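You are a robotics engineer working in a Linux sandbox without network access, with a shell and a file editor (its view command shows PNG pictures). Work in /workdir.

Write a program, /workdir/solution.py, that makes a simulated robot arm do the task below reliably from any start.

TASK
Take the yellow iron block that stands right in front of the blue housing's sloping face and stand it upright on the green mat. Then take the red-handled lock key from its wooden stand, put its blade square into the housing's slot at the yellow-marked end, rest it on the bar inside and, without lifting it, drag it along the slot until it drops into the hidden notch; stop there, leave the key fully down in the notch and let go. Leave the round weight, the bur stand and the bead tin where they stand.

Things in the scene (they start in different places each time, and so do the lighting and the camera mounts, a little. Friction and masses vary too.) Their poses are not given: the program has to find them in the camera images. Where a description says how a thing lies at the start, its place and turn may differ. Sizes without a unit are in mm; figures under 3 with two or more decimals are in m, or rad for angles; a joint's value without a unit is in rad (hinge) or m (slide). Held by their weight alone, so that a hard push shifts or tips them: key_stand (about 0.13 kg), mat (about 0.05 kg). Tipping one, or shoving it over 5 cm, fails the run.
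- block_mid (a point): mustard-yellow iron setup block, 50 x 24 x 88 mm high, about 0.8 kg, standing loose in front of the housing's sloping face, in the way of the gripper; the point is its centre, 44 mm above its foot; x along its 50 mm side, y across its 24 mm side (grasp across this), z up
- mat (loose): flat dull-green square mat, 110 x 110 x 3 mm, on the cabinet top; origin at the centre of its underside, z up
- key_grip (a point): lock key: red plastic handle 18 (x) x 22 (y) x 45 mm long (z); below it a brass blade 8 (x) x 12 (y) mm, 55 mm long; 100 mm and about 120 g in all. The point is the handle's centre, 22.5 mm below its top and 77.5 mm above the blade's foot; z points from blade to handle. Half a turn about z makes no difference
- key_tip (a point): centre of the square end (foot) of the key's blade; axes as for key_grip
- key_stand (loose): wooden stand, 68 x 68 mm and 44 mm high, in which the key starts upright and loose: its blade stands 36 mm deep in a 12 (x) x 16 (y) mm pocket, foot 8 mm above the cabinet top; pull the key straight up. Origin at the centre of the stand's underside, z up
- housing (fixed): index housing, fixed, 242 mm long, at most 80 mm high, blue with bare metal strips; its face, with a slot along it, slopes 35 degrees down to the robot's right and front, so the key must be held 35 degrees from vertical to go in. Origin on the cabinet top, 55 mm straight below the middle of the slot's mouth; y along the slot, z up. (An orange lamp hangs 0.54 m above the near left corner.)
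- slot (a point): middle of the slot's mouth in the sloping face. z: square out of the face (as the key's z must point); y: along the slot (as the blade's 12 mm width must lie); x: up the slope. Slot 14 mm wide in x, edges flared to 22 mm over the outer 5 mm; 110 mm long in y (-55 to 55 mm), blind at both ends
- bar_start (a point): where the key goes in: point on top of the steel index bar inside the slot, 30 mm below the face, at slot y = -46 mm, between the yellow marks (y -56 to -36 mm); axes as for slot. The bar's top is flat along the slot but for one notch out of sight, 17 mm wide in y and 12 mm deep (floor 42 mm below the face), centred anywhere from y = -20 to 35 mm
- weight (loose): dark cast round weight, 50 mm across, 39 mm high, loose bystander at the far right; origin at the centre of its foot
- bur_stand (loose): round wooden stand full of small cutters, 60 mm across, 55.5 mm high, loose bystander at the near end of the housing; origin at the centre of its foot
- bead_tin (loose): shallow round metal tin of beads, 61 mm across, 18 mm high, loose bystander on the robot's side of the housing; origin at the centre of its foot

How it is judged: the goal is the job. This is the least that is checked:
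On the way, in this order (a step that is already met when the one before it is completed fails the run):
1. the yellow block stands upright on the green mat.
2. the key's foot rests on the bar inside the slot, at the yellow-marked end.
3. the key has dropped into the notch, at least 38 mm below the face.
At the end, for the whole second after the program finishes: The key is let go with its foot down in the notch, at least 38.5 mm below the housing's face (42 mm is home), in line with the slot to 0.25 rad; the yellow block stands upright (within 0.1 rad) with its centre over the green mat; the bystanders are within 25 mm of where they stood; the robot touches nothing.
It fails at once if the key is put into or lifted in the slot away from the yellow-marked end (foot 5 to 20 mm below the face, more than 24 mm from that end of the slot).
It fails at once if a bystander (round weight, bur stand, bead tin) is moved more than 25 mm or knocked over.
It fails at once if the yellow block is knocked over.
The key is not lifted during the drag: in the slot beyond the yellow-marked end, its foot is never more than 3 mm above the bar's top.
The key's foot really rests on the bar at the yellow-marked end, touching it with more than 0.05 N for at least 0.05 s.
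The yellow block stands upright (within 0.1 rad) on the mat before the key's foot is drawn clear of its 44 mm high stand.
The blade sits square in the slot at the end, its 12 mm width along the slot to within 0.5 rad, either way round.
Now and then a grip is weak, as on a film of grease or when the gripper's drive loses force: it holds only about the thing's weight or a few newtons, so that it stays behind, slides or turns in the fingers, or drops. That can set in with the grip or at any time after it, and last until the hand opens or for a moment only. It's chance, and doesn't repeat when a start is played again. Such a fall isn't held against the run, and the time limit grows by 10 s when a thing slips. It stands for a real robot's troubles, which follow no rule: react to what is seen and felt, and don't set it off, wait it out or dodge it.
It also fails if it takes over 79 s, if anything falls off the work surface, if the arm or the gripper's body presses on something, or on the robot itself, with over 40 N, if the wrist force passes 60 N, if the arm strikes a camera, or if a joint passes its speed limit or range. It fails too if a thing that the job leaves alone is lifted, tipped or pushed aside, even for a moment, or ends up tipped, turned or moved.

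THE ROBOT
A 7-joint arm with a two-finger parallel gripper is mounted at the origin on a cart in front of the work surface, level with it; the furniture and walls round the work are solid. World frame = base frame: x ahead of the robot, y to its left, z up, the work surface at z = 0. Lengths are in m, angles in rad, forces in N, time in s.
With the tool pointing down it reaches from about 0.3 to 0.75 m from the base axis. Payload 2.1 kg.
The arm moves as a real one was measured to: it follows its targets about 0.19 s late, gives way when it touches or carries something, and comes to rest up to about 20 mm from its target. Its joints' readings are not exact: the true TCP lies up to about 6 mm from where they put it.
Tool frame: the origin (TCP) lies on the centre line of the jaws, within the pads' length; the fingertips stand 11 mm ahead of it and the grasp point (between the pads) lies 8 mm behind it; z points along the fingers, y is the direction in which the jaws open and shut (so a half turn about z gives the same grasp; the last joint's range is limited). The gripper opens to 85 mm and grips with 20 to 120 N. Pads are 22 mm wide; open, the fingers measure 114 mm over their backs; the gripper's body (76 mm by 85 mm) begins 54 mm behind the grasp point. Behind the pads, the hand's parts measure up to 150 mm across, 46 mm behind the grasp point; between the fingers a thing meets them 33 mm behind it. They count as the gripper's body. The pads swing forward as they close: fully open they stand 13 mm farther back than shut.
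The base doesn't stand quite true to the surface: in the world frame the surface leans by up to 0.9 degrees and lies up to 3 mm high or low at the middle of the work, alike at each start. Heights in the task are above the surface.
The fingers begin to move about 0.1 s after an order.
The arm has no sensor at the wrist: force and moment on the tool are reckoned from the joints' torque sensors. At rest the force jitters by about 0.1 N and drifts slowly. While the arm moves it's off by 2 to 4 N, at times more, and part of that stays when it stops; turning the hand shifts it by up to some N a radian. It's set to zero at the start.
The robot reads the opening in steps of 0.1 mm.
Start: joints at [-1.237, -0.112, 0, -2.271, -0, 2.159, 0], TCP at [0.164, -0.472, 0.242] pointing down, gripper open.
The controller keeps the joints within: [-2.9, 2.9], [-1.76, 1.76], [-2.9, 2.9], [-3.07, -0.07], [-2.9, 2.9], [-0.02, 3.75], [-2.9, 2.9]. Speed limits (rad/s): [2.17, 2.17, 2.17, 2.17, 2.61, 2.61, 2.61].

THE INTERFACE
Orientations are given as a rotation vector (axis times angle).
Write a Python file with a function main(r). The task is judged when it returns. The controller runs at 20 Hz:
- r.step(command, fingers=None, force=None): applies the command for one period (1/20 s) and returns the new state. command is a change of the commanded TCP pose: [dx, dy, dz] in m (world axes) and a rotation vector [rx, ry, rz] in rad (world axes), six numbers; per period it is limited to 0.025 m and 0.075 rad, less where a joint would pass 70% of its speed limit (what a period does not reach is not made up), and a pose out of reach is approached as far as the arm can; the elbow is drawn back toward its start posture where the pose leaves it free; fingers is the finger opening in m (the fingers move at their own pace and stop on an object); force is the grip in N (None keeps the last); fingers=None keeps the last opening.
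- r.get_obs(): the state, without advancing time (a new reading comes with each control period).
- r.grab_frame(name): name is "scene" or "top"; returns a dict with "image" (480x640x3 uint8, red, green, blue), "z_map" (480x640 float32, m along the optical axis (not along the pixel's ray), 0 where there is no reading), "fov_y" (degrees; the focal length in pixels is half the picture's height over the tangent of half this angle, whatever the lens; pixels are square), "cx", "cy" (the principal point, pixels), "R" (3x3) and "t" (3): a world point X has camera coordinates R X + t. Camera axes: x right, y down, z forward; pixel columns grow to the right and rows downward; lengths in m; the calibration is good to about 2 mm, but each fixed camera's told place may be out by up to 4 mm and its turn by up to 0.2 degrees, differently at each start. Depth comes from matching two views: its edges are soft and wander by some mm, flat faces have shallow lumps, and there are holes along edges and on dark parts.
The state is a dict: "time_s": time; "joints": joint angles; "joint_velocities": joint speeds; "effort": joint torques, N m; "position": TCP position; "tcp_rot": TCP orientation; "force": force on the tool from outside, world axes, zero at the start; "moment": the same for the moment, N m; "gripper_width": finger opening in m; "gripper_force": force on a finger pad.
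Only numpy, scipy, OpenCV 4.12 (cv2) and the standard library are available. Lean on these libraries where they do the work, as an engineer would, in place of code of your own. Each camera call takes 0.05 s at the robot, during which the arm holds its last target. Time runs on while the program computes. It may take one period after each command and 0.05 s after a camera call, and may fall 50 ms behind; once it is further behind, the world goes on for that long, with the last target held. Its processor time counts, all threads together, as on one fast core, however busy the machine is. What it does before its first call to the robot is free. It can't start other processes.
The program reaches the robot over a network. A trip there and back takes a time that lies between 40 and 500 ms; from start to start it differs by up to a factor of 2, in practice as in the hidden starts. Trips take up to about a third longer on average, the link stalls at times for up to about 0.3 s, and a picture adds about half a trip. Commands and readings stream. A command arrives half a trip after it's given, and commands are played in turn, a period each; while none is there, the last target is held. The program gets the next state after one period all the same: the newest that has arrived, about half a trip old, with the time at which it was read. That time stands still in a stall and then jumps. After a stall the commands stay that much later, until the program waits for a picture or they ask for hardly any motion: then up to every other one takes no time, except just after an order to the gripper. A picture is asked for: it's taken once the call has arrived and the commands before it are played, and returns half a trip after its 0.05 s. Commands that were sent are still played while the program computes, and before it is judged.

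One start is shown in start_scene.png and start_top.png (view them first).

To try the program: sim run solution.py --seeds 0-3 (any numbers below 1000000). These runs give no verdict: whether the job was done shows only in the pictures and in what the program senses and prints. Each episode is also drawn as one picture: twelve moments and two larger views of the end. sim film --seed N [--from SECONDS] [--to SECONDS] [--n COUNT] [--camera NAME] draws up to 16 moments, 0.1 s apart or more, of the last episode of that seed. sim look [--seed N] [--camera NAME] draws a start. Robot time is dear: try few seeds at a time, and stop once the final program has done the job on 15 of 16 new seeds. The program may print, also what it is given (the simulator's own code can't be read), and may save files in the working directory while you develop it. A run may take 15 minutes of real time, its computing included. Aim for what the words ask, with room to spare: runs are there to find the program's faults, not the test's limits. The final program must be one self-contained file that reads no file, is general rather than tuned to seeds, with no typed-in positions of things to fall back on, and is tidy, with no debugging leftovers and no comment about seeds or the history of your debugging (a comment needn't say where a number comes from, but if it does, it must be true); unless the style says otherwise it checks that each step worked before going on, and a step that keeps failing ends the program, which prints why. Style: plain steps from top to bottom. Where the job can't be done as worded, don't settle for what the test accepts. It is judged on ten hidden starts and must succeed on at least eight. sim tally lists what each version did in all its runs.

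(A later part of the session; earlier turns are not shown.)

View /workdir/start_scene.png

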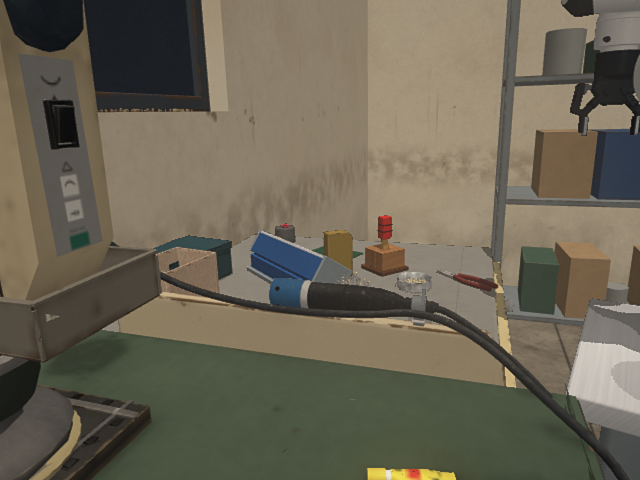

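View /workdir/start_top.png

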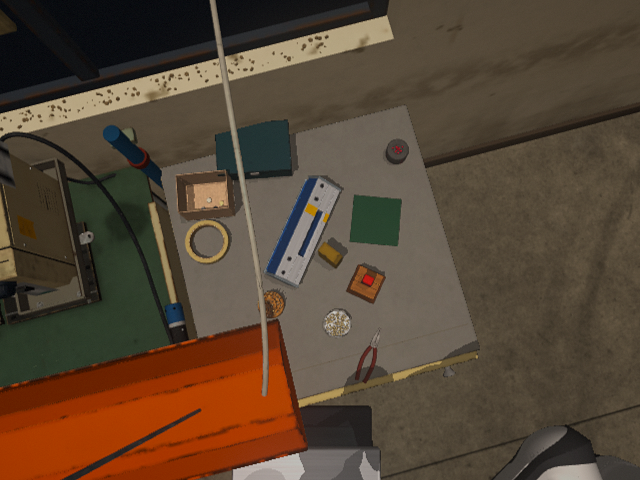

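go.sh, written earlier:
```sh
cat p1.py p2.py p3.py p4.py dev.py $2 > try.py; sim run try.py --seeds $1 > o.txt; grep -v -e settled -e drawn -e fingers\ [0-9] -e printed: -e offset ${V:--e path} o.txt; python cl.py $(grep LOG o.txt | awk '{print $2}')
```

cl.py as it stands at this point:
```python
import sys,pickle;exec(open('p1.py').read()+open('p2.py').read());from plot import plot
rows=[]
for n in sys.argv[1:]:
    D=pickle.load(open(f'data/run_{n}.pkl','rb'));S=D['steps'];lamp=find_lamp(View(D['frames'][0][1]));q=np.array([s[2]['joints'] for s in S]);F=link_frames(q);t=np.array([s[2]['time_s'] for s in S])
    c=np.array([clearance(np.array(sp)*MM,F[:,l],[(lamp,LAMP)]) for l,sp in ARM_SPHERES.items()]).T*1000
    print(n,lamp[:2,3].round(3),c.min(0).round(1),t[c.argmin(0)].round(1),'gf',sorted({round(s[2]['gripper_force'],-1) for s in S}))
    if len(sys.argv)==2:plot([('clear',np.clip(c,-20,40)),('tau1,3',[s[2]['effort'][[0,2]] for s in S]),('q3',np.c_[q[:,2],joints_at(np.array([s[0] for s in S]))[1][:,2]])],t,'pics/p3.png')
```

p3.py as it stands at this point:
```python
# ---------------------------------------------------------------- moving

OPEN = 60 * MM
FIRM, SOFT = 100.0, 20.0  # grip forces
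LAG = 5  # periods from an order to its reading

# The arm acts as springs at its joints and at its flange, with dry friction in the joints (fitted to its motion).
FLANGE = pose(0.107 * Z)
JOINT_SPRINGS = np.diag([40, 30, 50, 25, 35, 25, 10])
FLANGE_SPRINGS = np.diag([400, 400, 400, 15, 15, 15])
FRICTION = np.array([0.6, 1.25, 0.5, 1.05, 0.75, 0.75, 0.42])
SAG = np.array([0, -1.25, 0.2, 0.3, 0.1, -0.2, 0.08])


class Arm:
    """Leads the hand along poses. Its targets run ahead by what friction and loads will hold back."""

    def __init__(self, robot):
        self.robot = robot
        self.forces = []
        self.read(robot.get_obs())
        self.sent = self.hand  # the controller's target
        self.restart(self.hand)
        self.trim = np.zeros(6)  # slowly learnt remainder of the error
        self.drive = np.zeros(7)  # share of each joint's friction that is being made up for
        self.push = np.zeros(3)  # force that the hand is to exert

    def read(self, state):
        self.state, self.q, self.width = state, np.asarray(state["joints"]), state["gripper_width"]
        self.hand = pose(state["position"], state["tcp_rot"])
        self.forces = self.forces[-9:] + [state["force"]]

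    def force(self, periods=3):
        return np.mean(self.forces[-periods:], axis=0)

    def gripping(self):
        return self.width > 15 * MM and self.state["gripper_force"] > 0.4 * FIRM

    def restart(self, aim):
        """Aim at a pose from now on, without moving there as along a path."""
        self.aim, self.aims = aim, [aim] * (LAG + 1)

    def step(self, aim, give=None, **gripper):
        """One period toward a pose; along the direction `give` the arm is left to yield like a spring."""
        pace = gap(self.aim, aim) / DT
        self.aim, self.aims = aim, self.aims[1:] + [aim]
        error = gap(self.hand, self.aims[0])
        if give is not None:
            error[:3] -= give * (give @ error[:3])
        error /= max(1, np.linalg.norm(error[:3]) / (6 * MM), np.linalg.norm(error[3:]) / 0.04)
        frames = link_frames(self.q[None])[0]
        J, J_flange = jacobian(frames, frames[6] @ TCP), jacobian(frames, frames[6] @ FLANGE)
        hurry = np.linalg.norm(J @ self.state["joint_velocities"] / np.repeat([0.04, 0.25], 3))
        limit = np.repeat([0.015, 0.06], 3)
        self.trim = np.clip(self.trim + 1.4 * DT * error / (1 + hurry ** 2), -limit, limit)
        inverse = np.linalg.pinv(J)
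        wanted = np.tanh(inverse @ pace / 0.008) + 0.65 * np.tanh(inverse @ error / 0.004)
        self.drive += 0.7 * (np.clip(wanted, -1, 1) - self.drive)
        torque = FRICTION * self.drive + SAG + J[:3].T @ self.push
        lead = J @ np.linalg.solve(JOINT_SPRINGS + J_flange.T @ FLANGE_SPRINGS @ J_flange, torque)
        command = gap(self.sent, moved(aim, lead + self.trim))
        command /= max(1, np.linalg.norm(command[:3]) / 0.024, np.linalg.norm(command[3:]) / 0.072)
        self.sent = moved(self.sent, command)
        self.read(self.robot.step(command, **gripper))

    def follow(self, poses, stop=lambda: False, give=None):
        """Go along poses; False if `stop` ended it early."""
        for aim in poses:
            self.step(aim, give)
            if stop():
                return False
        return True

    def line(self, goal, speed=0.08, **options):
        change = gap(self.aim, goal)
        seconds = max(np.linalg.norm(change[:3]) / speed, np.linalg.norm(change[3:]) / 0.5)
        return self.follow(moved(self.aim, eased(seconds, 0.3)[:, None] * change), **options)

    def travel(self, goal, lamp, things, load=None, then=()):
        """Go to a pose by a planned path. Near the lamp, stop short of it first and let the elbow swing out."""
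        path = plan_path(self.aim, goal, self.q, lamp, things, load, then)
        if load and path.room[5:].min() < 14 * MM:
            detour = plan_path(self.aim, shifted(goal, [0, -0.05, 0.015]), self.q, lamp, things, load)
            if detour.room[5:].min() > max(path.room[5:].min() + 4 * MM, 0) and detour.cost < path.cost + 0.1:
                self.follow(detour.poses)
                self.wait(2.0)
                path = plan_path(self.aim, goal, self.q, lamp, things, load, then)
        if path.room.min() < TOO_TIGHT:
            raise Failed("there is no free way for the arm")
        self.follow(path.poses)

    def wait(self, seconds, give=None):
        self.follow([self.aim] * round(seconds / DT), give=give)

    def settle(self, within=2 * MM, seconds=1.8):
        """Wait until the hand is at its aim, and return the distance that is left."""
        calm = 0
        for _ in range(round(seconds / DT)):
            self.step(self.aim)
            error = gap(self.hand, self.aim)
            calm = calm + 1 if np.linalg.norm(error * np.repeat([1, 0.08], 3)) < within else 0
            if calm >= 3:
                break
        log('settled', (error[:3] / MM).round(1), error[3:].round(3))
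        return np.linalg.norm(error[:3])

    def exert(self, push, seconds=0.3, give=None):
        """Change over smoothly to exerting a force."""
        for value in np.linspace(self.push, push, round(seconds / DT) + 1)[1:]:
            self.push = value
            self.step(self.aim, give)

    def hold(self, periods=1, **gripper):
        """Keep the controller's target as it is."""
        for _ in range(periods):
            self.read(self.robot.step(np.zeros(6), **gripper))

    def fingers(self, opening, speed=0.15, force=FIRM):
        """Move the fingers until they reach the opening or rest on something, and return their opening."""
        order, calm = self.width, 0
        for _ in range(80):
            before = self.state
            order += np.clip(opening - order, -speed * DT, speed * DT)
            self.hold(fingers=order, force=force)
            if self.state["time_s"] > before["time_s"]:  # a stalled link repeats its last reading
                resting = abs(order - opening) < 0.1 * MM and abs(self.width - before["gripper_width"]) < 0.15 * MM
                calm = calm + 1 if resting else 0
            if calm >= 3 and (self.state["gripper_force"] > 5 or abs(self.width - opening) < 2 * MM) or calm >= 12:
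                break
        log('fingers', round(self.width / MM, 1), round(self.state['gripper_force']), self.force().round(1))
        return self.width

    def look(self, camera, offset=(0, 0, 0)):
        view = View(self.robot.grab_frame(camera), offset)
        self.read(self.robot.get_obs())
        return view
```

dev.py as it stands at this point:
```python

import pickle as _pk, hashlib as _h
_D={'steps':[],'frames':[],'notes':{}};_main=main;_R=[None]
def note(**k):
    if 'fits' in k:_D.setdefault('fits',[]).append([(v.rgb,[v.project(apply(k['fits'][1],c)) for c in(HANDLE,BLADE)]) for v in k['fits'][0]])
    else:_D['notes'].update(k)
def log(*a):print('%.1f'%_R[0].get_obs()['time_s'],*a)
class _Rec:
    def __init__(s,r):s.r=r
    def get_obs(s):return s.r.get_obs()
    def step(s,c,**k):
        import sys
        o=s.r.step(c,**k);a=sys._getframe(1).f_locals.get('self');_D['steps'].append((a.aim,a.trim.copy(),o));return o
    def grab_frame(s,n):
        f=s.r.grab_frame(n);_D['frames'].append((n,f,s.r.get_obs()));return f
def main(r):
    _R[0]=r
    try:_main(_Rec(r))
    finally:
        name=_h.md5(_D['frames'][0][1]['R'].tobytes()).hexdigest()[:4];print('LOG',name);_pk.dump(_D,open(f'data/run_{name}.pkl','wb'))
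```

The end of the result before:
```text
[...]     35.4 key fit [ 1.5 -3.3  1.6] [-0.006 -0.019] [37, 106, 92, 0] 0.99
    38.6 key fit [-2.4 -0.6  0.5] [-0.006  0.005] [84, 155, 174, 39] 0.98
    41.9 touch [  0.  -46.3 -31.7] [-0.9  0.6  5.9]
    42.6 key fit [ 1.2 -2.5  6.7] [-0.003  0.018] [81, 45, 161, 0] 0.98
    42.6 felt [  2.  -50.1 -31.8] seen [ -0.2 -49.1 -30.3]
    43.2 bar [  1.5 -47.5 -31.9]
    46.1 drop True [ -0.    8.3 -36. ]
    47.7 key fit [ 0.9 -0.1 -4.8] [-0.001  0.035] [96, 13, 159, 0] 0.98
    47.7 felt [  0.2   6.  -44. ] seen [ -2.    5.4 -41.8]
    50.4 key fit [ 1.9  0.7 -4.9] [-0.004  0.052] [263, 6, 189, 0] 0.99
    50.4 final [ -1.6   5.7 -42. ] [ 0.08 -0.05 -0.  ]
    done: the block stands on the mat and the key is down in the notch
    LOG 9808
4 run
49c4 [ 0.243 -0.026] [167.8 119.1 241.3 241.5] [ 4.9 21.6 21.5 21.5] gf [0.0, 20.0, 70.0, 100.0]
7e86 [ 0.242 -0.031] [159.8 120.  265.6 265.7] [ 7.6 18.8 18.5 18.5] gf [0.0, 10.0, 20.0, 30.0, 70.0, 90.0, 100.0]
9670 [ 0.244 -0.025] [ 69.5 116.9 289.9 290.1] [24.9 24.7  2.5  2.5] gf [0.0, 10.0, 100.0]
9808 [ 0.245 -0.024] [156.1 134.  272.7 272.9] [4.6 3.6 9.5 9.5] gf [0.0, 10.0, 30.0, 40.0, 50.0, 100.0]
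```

```bash
cd /workdir; sed -i 's/np.array(sp)\*MM/sp/' cl.py; python cl.py 49c4 7e86 9670 9808; awk '/^seed 102: ran/,/trying again/' o.txt; awk '/^seed 100: ran/,/touch/' o.txt; cat pl.py; python pl.py 9808 2 9; sim tally | tail -2
```

View /workdir/pics/p.png

```text
49c4 [ 0.243 -0.026] [ 22.4  34.4  50.3 187.6] [21.7 21.4 21.4 21.5] gf [0.0, 20.0, 70.0, 100.0]
7e86 [ 0.242 -0.031] [ 18.3  47.8  66.8 211.8] [18.9 18.6 18.5 18.5] gf [0.0, 10.0, 20.0, 30.0, 70.0, 90.0, 100.0]
9670 [ 0.244 -0.025] [ 20.8  75.3  96.5 236.1] [ 8.6 24.7  2.6  2.5] gf [0.0, 10.0, 100.0]
9808 [ 0.245 -0.024] [ 20.7  69.5  79.5 218.9] [ 3.6 30.2 30.   9.5] gf [0.0, 10.0, 30.0, 40.0, 50.0, 100.0]
seed 102: ran (51.76 s, 2.12 s of it while the program computed)
  peaks (forces smoothed over 0.04 s; joint_speed as a share of its limit): {'wrist_N': 11.37, 'joint_speed': 0.5}
  printed:
    0.4 offset [5.1 2.1 3.9]
    0.7 path [ 0.05 -0.03  0.  ] [79 79 79 72 44 30 22] 22 2.1
    0.7 grip 30 0 2 [31. 35.] 0.76
    0.7 place 0.0 49.0
    0.8 path [ 0.05 -0.03  0.  ] [79 79 79 72 44 30 22] 22 2.1
    3.6 settled [-0.3 -3.2  3.3] [-0.009 -0.013  0.008]
    5.1 settled [ 0.8 -0.4  0.1] [-0.009  0.    -0.003]
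    5.1 path [0. 0. 0.] [22 43 49 48 47 46 46] 22 1.7
    5.1 path [0. 0. 0.] [20 40 52 50 49 49 48] 20 1.7
    5.1 path [0. 0. 0.] [27 37 51 54 53 52 52] 27 1.7
    5.1 path [0. 0. 0.] [28 35 47 60 58 57 56] 28 1.8
    6.3 fingers 24.1 39 [ 0.3  0.3 -1.7]
    7.3 fingers 60.1 0 [1.3 0.6 0.6]
    8.0 path [0. 0. 0.] [22 50 71 60 67 79 79] 22 2.1
    11.5 block on mat [138. 116.  -3.] [128.5 164.9]
    the block is not on the mat; trying again
seed 100: ran (40.59 s, 1.76 s of it while the program computed)
  peaks (forces smoothed over 0.04 s; joint_speed as a share of its limit): {'wrist_N': 10.39, 'joint_speed': 0.52}
  printed:
    0.3 offset [-2.7 -1.1 -1.5]
    0.6 path [0. 0. 0.] [79 79 79 64 38 27 23] 23 2.1
    0.6 grip 35 1 2 [18. 19.] 1.03
    0.6 place -45.0 33.0
    0.7 path [0. 0. 0.] [79 79 79 64 38 27 23] 23 2.1
    3.6 settled [ 1.1 -0.7  3.3] [-0.001  0.    -0.008]
    4.7 settled [1.  0.  0.7] [-0.007 -0.004  0.003]
    4.7 path [0. 0. 0.] [20 35 39 43 48 51 54] 20 1.8
    4.7 path [0. 0. 0.] [22 32 37 42 47 51 55] 22 1.8
    4.8 path [0. 0. 0.] [26 32 40 46 53 57 53] 26 1.8
    4.8 path [0. 0. 0.] [25 31 39 48 57 60 50] 25 1.8
    5.9 fingers 23.1 98 [-4.5  1.9 -0.2]
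    7.2 settled [-0.9  2.7 -0.1] [0.009 0.002 0.005]
    7.3 weight 8.1 risen 0.77 0.016
    9.8 settled [ 2.7 -1.  -0.2] [-0.007 -0.013  0.001]
    11.1 landed [ 0.001 -0.001  0.001  0.    -0.008 -0.001]
    12.1 fingers 60.1 0 [-2.2  2.9 -2.5]
    12.7 path [0. 0. 0.] [21 52 73 79 79 79 79] 21 2.0
    16.1 block on mat [-14. -29.  -3.] [ 5.9 -8.8]
    16.4 path [0.05 0.   0.  ] [79 79 77 54 29 17 23] 17 2.0
    16.4 path [0.   0.   0.04] [25 41 57 71 61 45 25] 25 1.0
    16.5 path [0.05 0.   0.  ] [79 79 77 54 28 12  8] 7 2.0
    16.5 grip 35 0 4 [18.  2. 51. 33. 21. 21.] 1.28
    16.5 path [0.05 0.   0.  ] [79 79 77 54 29 17 23] 17 2.0
    19.7 settled [1.7 1.1 2.6] [-0.002 -0.01  -0.006]
    21.6 settled [ 0.5 -1.2  1.1] [-0.003 -0.    -0.004]
    22.7 fingers 21.6 95 [1.  2.6 2.1]
    24.4 key fit [  5.1 -10.6   1.5] [-0.004  0.029] [49, 119, 97, 0] 0.97
    24.4 path [0.   0.   0.04] [25 41 57 71 61 45 25] 25 1.0
    27.1 settled [-0.9  0.2 -0.2] [-0.001  0.008  0.002]
    27.8 key fit [ 2.2 -0.3  5.8] [0.019 0.044] [143, 127, 166, 28] 0.98
    28.7 settled [-0.2 -0.4  0.2] [ 0.008  0.002 -0.003]
    30.4 touch [  0.1 -46.2 -31.7] [-0.9  0.4  5.5]
import sys,pickle;from plot import *;exec(open('p1.py').read())
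D=pickle.load(open(f'data/run_{sys.argv[1]}.pkl','rb'));S=D['steps'];t=np.array([s[2]['time_s'] for s in S]);A=np.array([s[0] for s in S]);H=np.array([pose(s[2]['position'],s[2]['tcp_rot']) for s in S])
e=gap(A[np.maximum(np.arange(len(A))-4,0)],H);m=(t>=float(sys.argv[2]))&(t<=float(sys.argv[3]));F=np.array([s[2]['force'] for s in S]);tr=np.array([s[1] for s in S]);P=H[:,:3,3]
if len(sys.argv)>4:
    sl=D['notes']['slot'];R=sl[:3,:3];F=F@R;e[:,:3]=e[:,:3]@R;tr[:,:3]=tr[:,:3]@R;P=(np.linalg.inv(sl)@H@np.linalg.inv(D['notes']['grip']))[:,:3,3]
plot([('pos',P[m]*1000),('err',np.clip(e[m,:3]*1000,-12,12)),('rot err',np.clip(e[m,3:],-.06,.06)),('trim',tr[m,:3]*1000),('F',F[m]),('w,gf',np.array([[s[2]['gripper_width']*1000,s[2]['gripper_force']] for s in S])[m])],t[m],'pics/p.png',H=230)
version 10, try.py: 4 runs, on seeds 8,100-102; peak wrist force 11 N, highest fall 0 mm, largest shift of a thing to be left alone 3 mm
The program as it stands hasn't run.
```

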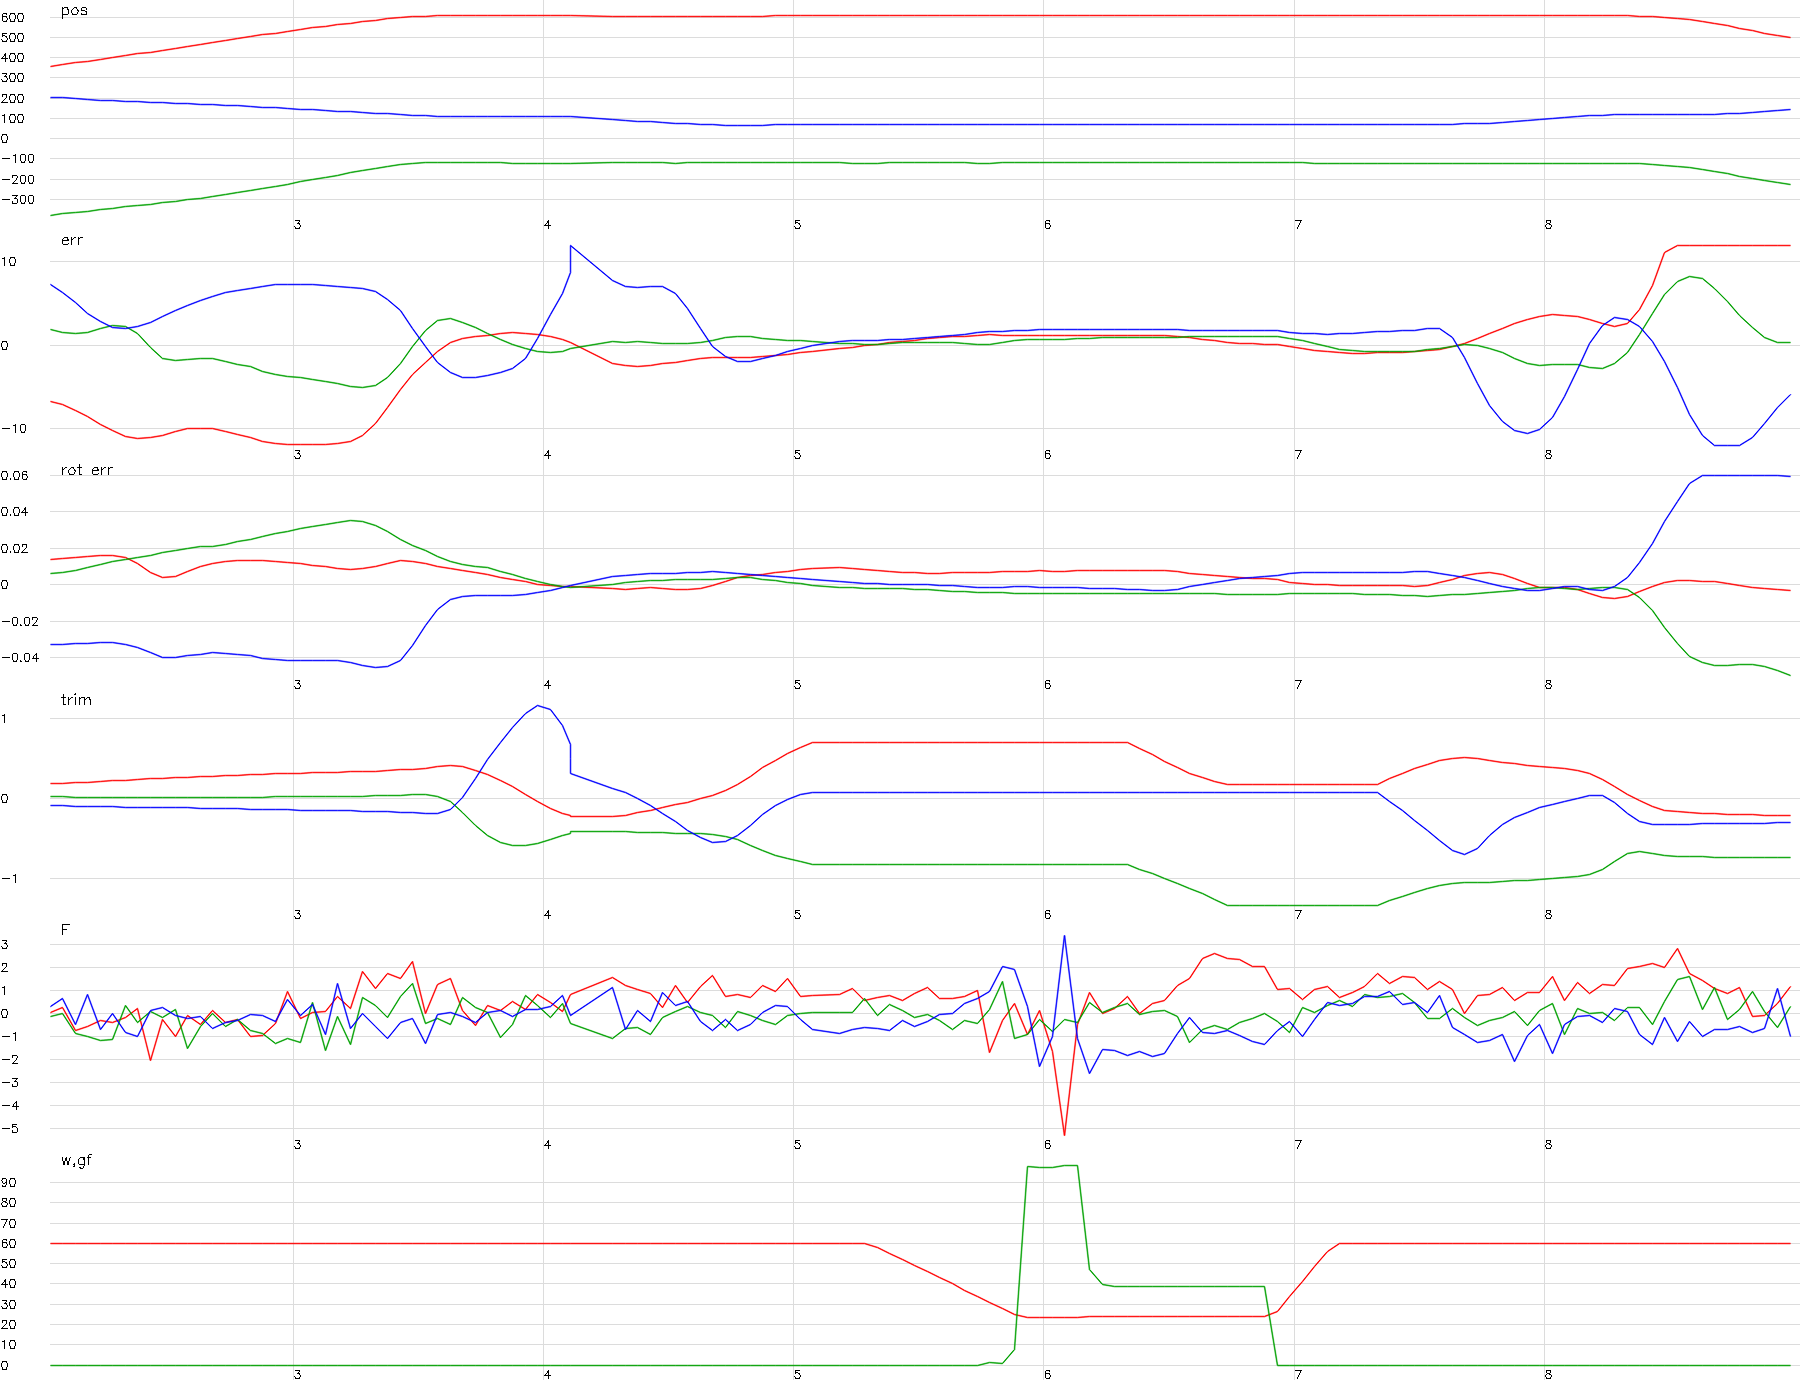

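```bash
cd /workdir; sed -i 's/> 0.4 \* FIRM/> 0.7 * FIRM/' p3.py; python - <<'E'
import pickle,numpy as np
for n in '49c4 7e86 9670 9808 304d'.split():
    S=pickle.load(open(f'data/run_{n}.pkl','rb'))['steps'];print(n,[(round(s[2]['time_s'],2),round(s[2]['gripper_force']),round(s[2]['gripper_width']*1e3,1)) for s in S if 3<s[2]['gripper_force']<90][:40])
E
cat > inj.py <<'E'

_step=_Rec.step;_I={'n':0,'state':0,'last':0}
def _inj(s,c,**k):
    import sys
    f=sys._getframe(1);self=f.f_locals.get('self');names=[]
    while f:names.append(f.f_code.co_name);f=f.f_back
    if 'fingers' in k:_I['last']=k['fingers']
    if _I['state']==0 and all(w in names for w in WHERE):
        _I['n']+=1
        if _I['n']>AFTER:_I['state']=1;_I['n']=0;log('INJECT')
    if _I['state']==1:
        _I['n']+=1
        if _I['last']>0.026 or _I['n']>LASTS:_I['state']=2;log('INJECT END')
        k['fingers']=WIDTH if _I['state']==1 else _I['last']
    return _step(s,c,**k)
_Rec.step=_inj
E
(cat inj.py; echo "WHERE=['drag_key','line'];AFTER=10;LASTS=9999;WIDTH=0.0219") > i1.py; bash go.sh 101 i1.py | tail -n +7; python pl.py 9670 30 60 s
```

View /workdir/pics/p.png

```text
49c4 [(7.43, 74, 23.6), (13.99, 4, 24.7), (24.88, 24, 21.7)]
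7e86 [(5.51, 6, 24.4), (22.38, 20, 24.7), (22.43, 65, 22.6), (37.11, 25, 24.3)]
9670 [(6.53, 4, 25.0), (22.61, 5, 22.0)]
9808 [(5.88, 7, 25.0), (6.18, 47, 24.0), (6.23, 40, 24.0), (6.28, 39, 24.1), (6.33, 39, 24.1), (6.38, 39, 24.1), (6.43, 39, 24.1), (6.48, 39, 24.1), (6.53, 39, 24.1), (6.58, 39, 24.1), (6.63, 39, 24.1), (6.68, 39, 24.1), (6.73, 39, 24.1), (6.78, 39, 24.1), (6.83, 39, 24.1), (6.88, 39, 24.1), (16.95, 10, 24.6), (33.45, 27, 21.7)]
304d [(5.33, 13, 24.4), (21.17, 28, 21.7), (21.97, 29, 21.6), (22.02, 24, 21.7), (22.07, 23, 21.7), (22.12, 23, 21.7), (22.17, 23, 21.7), (22.22, 23, 21.7), (22.27, 23, 21.7), (22.32, 23, 21.7), (22.37, 23, 21.7), (22.42, 23, 21.7), (22.47, 23, 21.7), (22.52, 23, 21.7), (22.57, 23, 21.7), (22.62, 23, 21.7), (23.23, 23, 21.7), (23.27, 23, 21.7), (23.32, 23, 21.7), (23.38, 23, 21.7), (23.43, 23, 21.7), (23.48, 23, 21.7), (23.52, 23, 21.7), (23.57, 23, 21.7), (23.62, 23, 21.7), (23.68, 23, 21.7), (23.73, 23, 21.7), (23.77, 23, 21.7), (23.82, 23, 21.7), (23.88, 23, 21.7), (23.93, 23, 21.7), (23.98, 23, 21.7), (24.02, 23, 21.7), (24.07, 23, 21.7), (24.12, 23, 21.7), (24.18, 23, 21.7), (24.23, 23, 21.7), (24.24, 23, 21.7), (24.32, 23, 21.7), (24.38, 23, 21.7)]
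    16.9 block on mat [ 2.  1. -3.] [2.3 0.8]
    17.1 grip 20 3 2 [26. 28. 44. 32. 20. 20.] 0.69
    24.7 key fit [-3.2  0.2  0.5] [0.007 0.03 ] [119, 128, 105, 0] 0.99
    27.7 key fit [-4.4 -0.3  2.6] [-0.01   0.033] [109, 152, 170, 49] 0.99
    32.0 touch [ -0.6 -45.7 -31.1] [0.1 0.2 5.3]
    32.9 key fit [-0.6 -1.5  6.2] [-0.002  0.009] [111, 32, 167, 0] 0.97
    32.9 felt [ -0.3 -46.5 -31.3] seen [ -1.3 -47.3 -30.8]
    33.5 bar [ -2.4 -45.8 -31.1]
    34.0 INJECT
    37.6 drop True [ -1.5  33.8 -35.7]
    39.3 key fit [ 0.1 -0.9 -5.1] [-0.005 -0.003] [138, 0, 170, 0] 0.98
    39.3 felt [ -0.   30.5 -43.9] seen [  0.4  29.1 -42. ]
    39.7 INJECT END
    42.0 key fit [ 0.6  0.3 -5.6] [-0.003  0.031] [278, 0, 190, 0] 0.99
    42.0 final [ -1.   29.2 -42.8] [ 0.11 -0.05 -0.  ]
    done: the block stands on the mat and the key is down in the notch
    LOG 9670
1 run
9670 [ 0.244 -0.025] [ 20.6  75.3  96.5 236.1] [ 8.6 24.7  2.6  2.4] gf [0.0, 10.0, 20.0, 40.0, 100.0]
```

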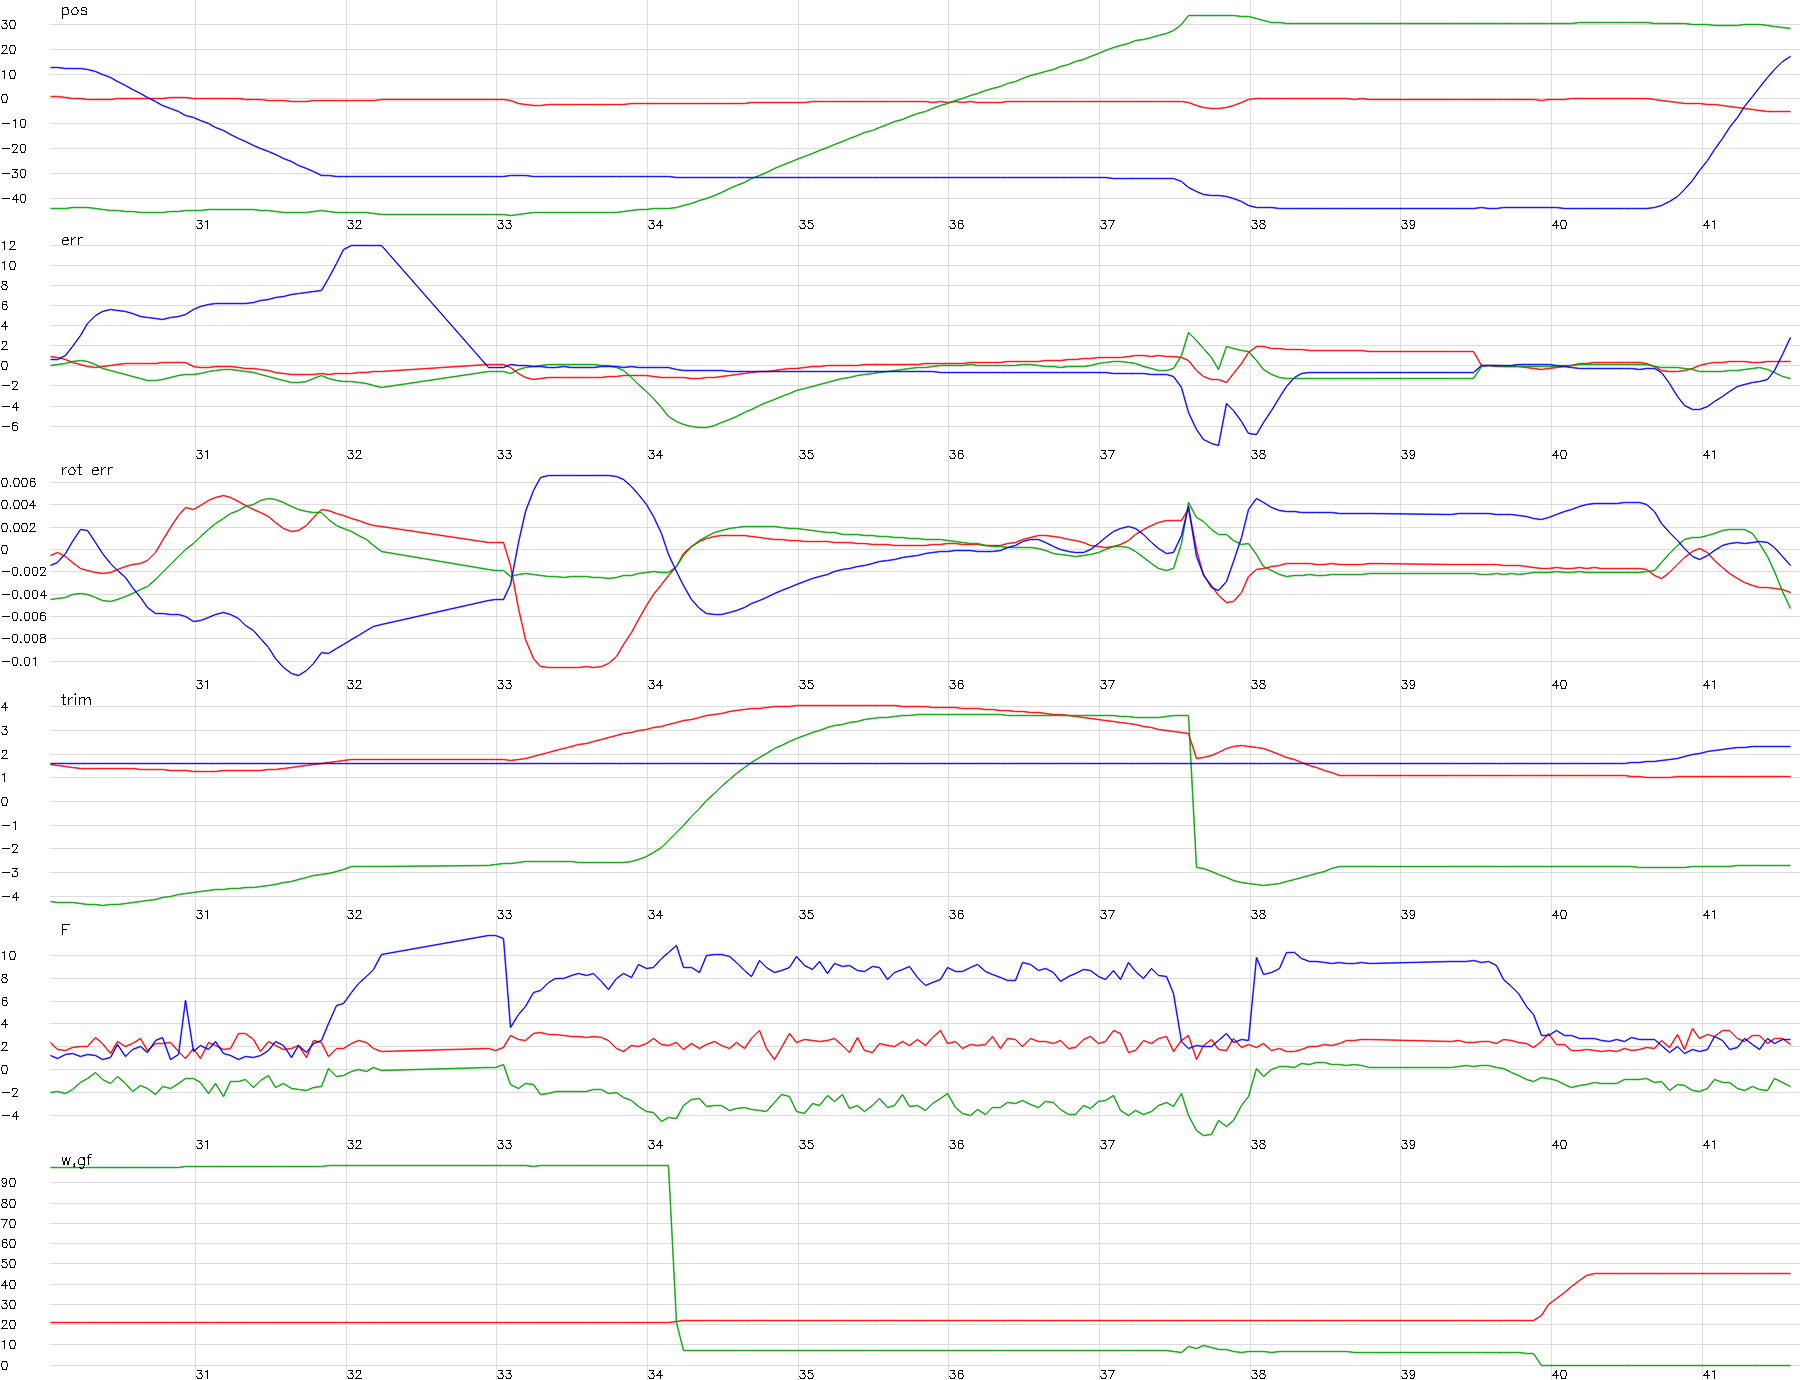

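```bash
cd /workdir; (cat inj.py; echo "WHERE=['drag_key','line'];AFTER=10;LASTS=9999;WIDTH=0.0223") > i1.py; bash go.sh 101 i1.py | tail -n +12; python pl.py 9670 33 70 s
```

View /workdir/pics/p.png

```text
    16.8 block on mat [ 1. -3. -3.] [ 1.4 -2.7]
    17.1 grip 20 3 2 [26. 28. 44. 32. 20. 20.] 0.69
    24.6 key fit [-3.2  0.5  0.3] [0.004 0.037] [118, 129, 107, 0] 0.99
    27.7 key fit [-5.  -0.6 -0.8] [-0.01   0.021] [118, 152, 173, 43] 0.98
    31.0 touch [  0.2 -44.3 -30.9] [-0.   0.4  5.1]
    31.9 key fit [ 0.6 -1.9  6.2] [-0.002  0.013] [115, 32, 159, 0] 0.98
    31.9 felt [  0.3 -45.8 -31.1] seen [ -0.5 -46.3 -30.8]
    32.5 bar [ -1.7 -44.1 -30.9]
    33.0 INJECT
    33.3 drop True [ -0.9 -34.6 -35.4]
    35.0 key fit [-18.7  -5.7  -0.6] [-0.01  -0.152] [29, 8, 159, 0] 0.98
    35.0 felt [ -1.  -32.6 -46.8] seen [ -6.6 -39.2 -36.7]
    the key slid in the fingers; gripping it afresh
    35.3 INJECT END
    37.2 key fit [ 1.6 -1.8  6.8] [0.001 0.043] [134, 28, 205, 0] 0.99
    40.7 key fit [-12.2  -1.4   5.4] [-0.006 -0.116] [99, 30, 166, 0] 0.99
    40.7 felt [-10.2 -34.4 -29.2] seen [ -3.  -36.2 -31.1]
    41.3 bar [-10.  -34.3 -29.4]
    44.9 drop True [-10.2  31.  -31.8]
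    46.6 key fit [-12.2  -1.4  -2.8] [-0.003 -0.13 ] [125, 0, 174, 0] 0.99
    46.6 felt [-10.2  31.4 -37.9] seen [ -1.8  29.7 -39.2]
    the key is not fully down; pressing harder
    48.1 key fit [-12.1  -1.5  -3.4] [-0.003 -0.11 ] [123, 0, 178, 0] 0.99
    48.1 felt [-10.1  31.2 -38.5] seen [ -3.4  29.4 -40. ]
    the key is not fully down; pressing harder
    49.5 key fit [-11.4  -1.1  -3.6] [-0.003 -0.117] [125, 0, 175, 0] 0.99
    49.5 felt [ -9.9  30.9 -39.3] seen [ -2.1  29.6 -40. ]
    52.3 key fit [ 0.8  0.4 -5.7] [0.001 0.047] [281, 0, 190, 0] 0.99
    52.3 final [ -2.   30.1 -43. ] [ 0.1  -0.04  0.  ]
    done: the block stands on the mat and the key is down in the notch
    LOG 9670
1 run
Traceback (most recent call last):
  File "/workdir/cl.py", line 4, in <module>
    D=pickle.load(open(f'data/run_{n}.pkl','rb'));S=D['steps'];lamp=find_lamp(View(D['frames'][0][1]));q=np.array([s[2]['joints'] for s in S]);F=link_frames(q);t=np.array([s[2]['time_s'] for s in S])
_pickle.UnpicklingError: pickle data was truncated
Traceback (most recent call last):
  File "/workdir/pl.py", line 2, in <module>
    D=pickle.load(open(f'data/run_{sys.argv[1]}.pkl','rb'));S=D['steps'];t=np.array([s[2]['time_s'] for s in S]);A=np.array([s[0] for s in S]);H=np.array([pose(s[2]['position'],s[2]['tcp_rot']) for s in S])
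_pickle.UnpicklingError: pickle data was truncated
```

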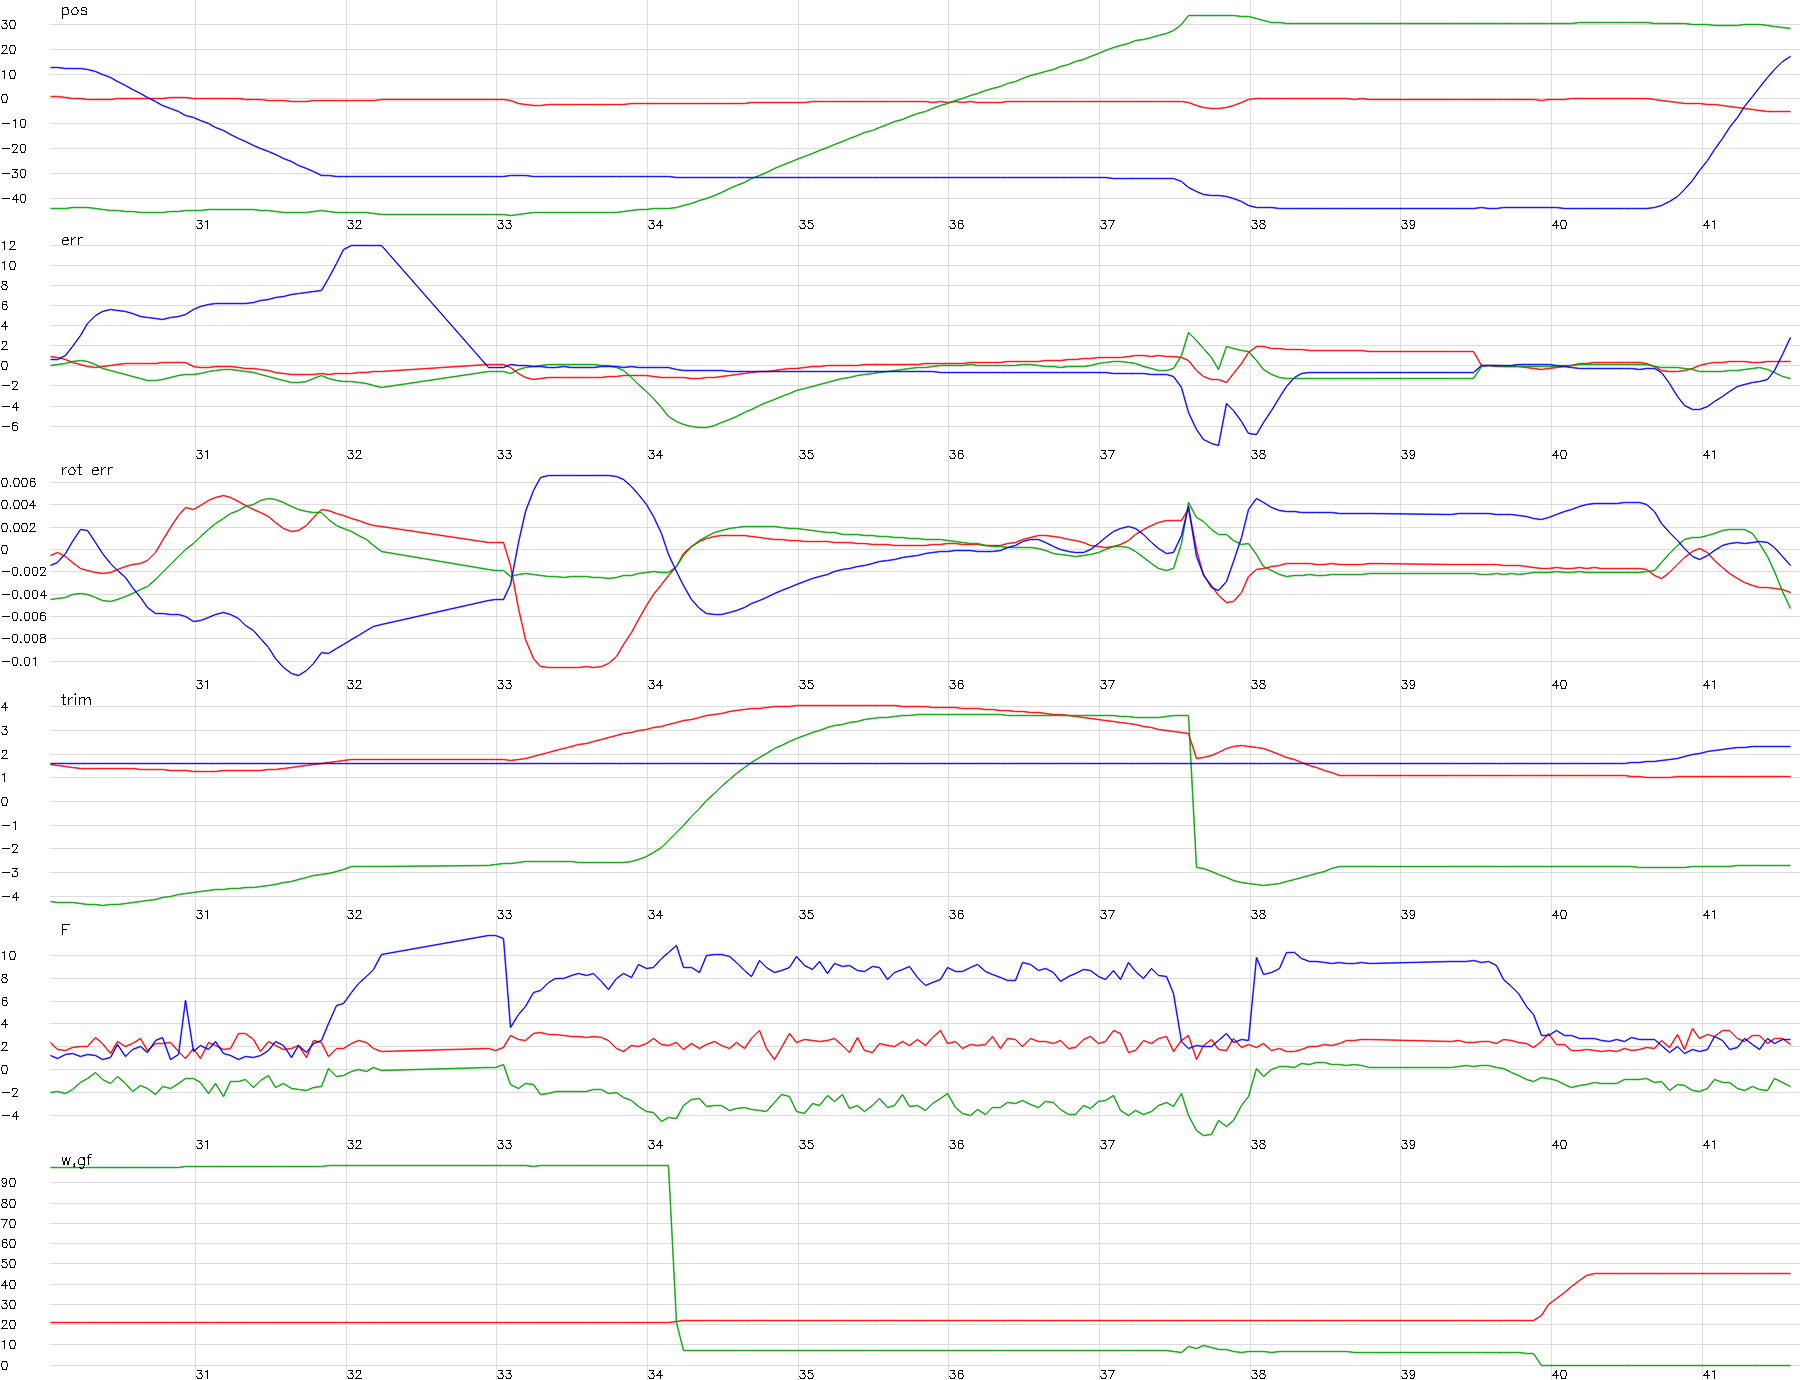

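```bash
cd /workdir; df -h . | tail -1; ls -la data/run_9670.pkl; du -sh data; sed -i "s/_D\['frames'\].append((n,f,s.r.get_obs()))/len(_D['frames'])<4 and _D['frames'].append((n,f,s.r.get_obs()))/; s/if 'fits' in k:_D.setdefault('fits',\[\]).append(\[(v.rgb,/if 'fits' in k:_D.setdefault('fits',[]).append([(cv2.imencode('.jpg',v.rgb)[1],/" dev.py; cat fr.py; (cat inj.py; echo "WHERE=['insert_key','settle'];AFTER=1;LASTS=5;WIDTH=0.02198") > i1.py; bash go.sh 101 i1.py | tail -n +8; python pl.py 9670 25 70 s
```

```text
/dev/vda        252G  3.3G   78G   5% /
-rw-r--r-- 1 agent agent 67108864 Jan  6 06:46 data/run_9670.pkl
855M	data
import sys,pickle,cv2,numpy as np
rows=[]
for n in sys.argv[1:]:
    D=pickle.load(open(f'data/run_{n}.pkl','rb'));row=[]
    for fit in D.get('fits',[])[-6:]:
      col=[]
      for rgb,outs in fit:
        c=np.vstack(outs).mean(0).round();im=cv2.resize(cv2.getRectSubPix(rgb[...,::-1].copy(),(79,79),tuple(c)),None,fx=4,fy=4,interpolation=0)
        for o in outs:cv2.polylines(im,[cv2.convexHull(((o-c+39.5)*4).astype(np.int32))],True,(0,255,0))
        col.append(im)
      row.append(np.vstack(col))
    row+=[np.zeros((632,316,3),np.uint8)]*(6-len(row));rows.append(np.hstack(row))
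cv2.imwrite('pics/v.png',np.vstack(rows))
    16.9 grip 20 3 2 [26. 28. 44. 32. 20. 20.] 0.69
    24.5 key fit [-3.1  0.3  0.3] [0.004 0.033] [119, 127, 104, 0] 0.99
    26.4 INJECT
    26.7 INJECT END
    27.6 key fit [-10.3  -0.4  -1.5] [-0.009  0.37 ] [97, 151, 120, 8] 0.96
    the key turned in the fingers; levering it square in the slot's mouth
    34.4 touch [ 21.9 -45.3 -32.8] [13.6  0.7  4.7]
    35.3 key fit [18.7 -1.3  4.2] [-0.011  0.312] [103, 33, 121, 0] 0.95
    35.3 felt [ 21.8 -45.5 -33.3] seen [ -5.9 -47.5 -28.9]
    35.9 bar [ 21.4 -45.4 -33.8]
    37.1 drop True [ 20.2 -44.7 -33.5]
    38.9 key fit [20.6 -1.3  4.2] [-0.01   0.337] [103, 34, 113, 0] 0.95
    38.9 felt [ 21.  -44.5 -33.4] seen [ -5.8 -46.7 -28.3]
    39.5 bar [ 21.  -44.5 -33.4]
    40.8 drop True [ 20.7 -43.8 -33.6]
    42.6 key fit [21.  -1.6  4.1] [-0.01  0.34] [98, 33, 111, 0] 0.95
    42.6 felt [ 21.  -43.9 -33.6] seen [ -5.7 -46.2 -28.3]
    43.2 bar [ 20.9 -43.9 -33.5]
    44.5 drop True [ 20.8 -43.1 -33.7]
    46.3 key fit [20.9 -1.5  3.7] [-0.005  0.349] [100, 33, 110, 0] 0.96
    46.3 felt [ 21.  -43.  -33.6] seen [ -6.4 -44.9 -28.5]
    46.9 bar [ 21.  -43.  -33.6]
    48.2 drop True [ 20.9 -42.1 -33.8]
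    50.0 key fit [21.1 -1.2  3.9] [-0.012  0.343] [100, 33, 107, 0] 0.96
    50.0 felt [ 21.2 -41.8 -33.7] seen [ -5.8 -43.9 -28.5]
    50.6 bar [ 21.3 -41.9 -33.7]
    52.0 drop True [ 21.  -41.  -33.9]
    53.8 key fit [20.8 -0.8  3.9] [-0.007  0.332] [95, 33, 112, 0] 0.97
    53.8 felt [ 21.4 -40.4 -33.8] seen [ -5.2 -41.8 -28.7]
    54.4 bar [ 21.4 -40.4 -33.8]
    55.7 drop True [ 21.  -39.7 -34. ]
    57.4 key fit [20.9 -0.6  4. ] [-0.009  0.335] [99, 34, 115, 0] 0.96
    57.4 felt [ 21.6 -39.2 -33.9] seen [ -5.3 -40.5 -28.6]
    58.0 bar [ 21.6 -39.2 -33.9]
    59.2 drop True [ 21.3 -38.2 -34. ]
    61.0 key fit [20.9 -0.   3.8] [-0.012  0.332] [104, 33, 118, 0] 0.96
    61.0 felt [ 21.7 -36.  -34.1] seen [ -5.2 -37.  -28.9]
    61.6 bar [ 21.7 -36.  -34.1]
    63.0 drop True [ 21.3 -31.2 -34.4]
    stopped: the key could not be brought down into the notch
    LOG 9670
1 run
9670 [ 0.244 -0.025] [ 16.8  75.3  96.5 236.1] [30.  24.7  2.6  2.5] gf [0.0, 10.0, 20.0, 100.0]
```

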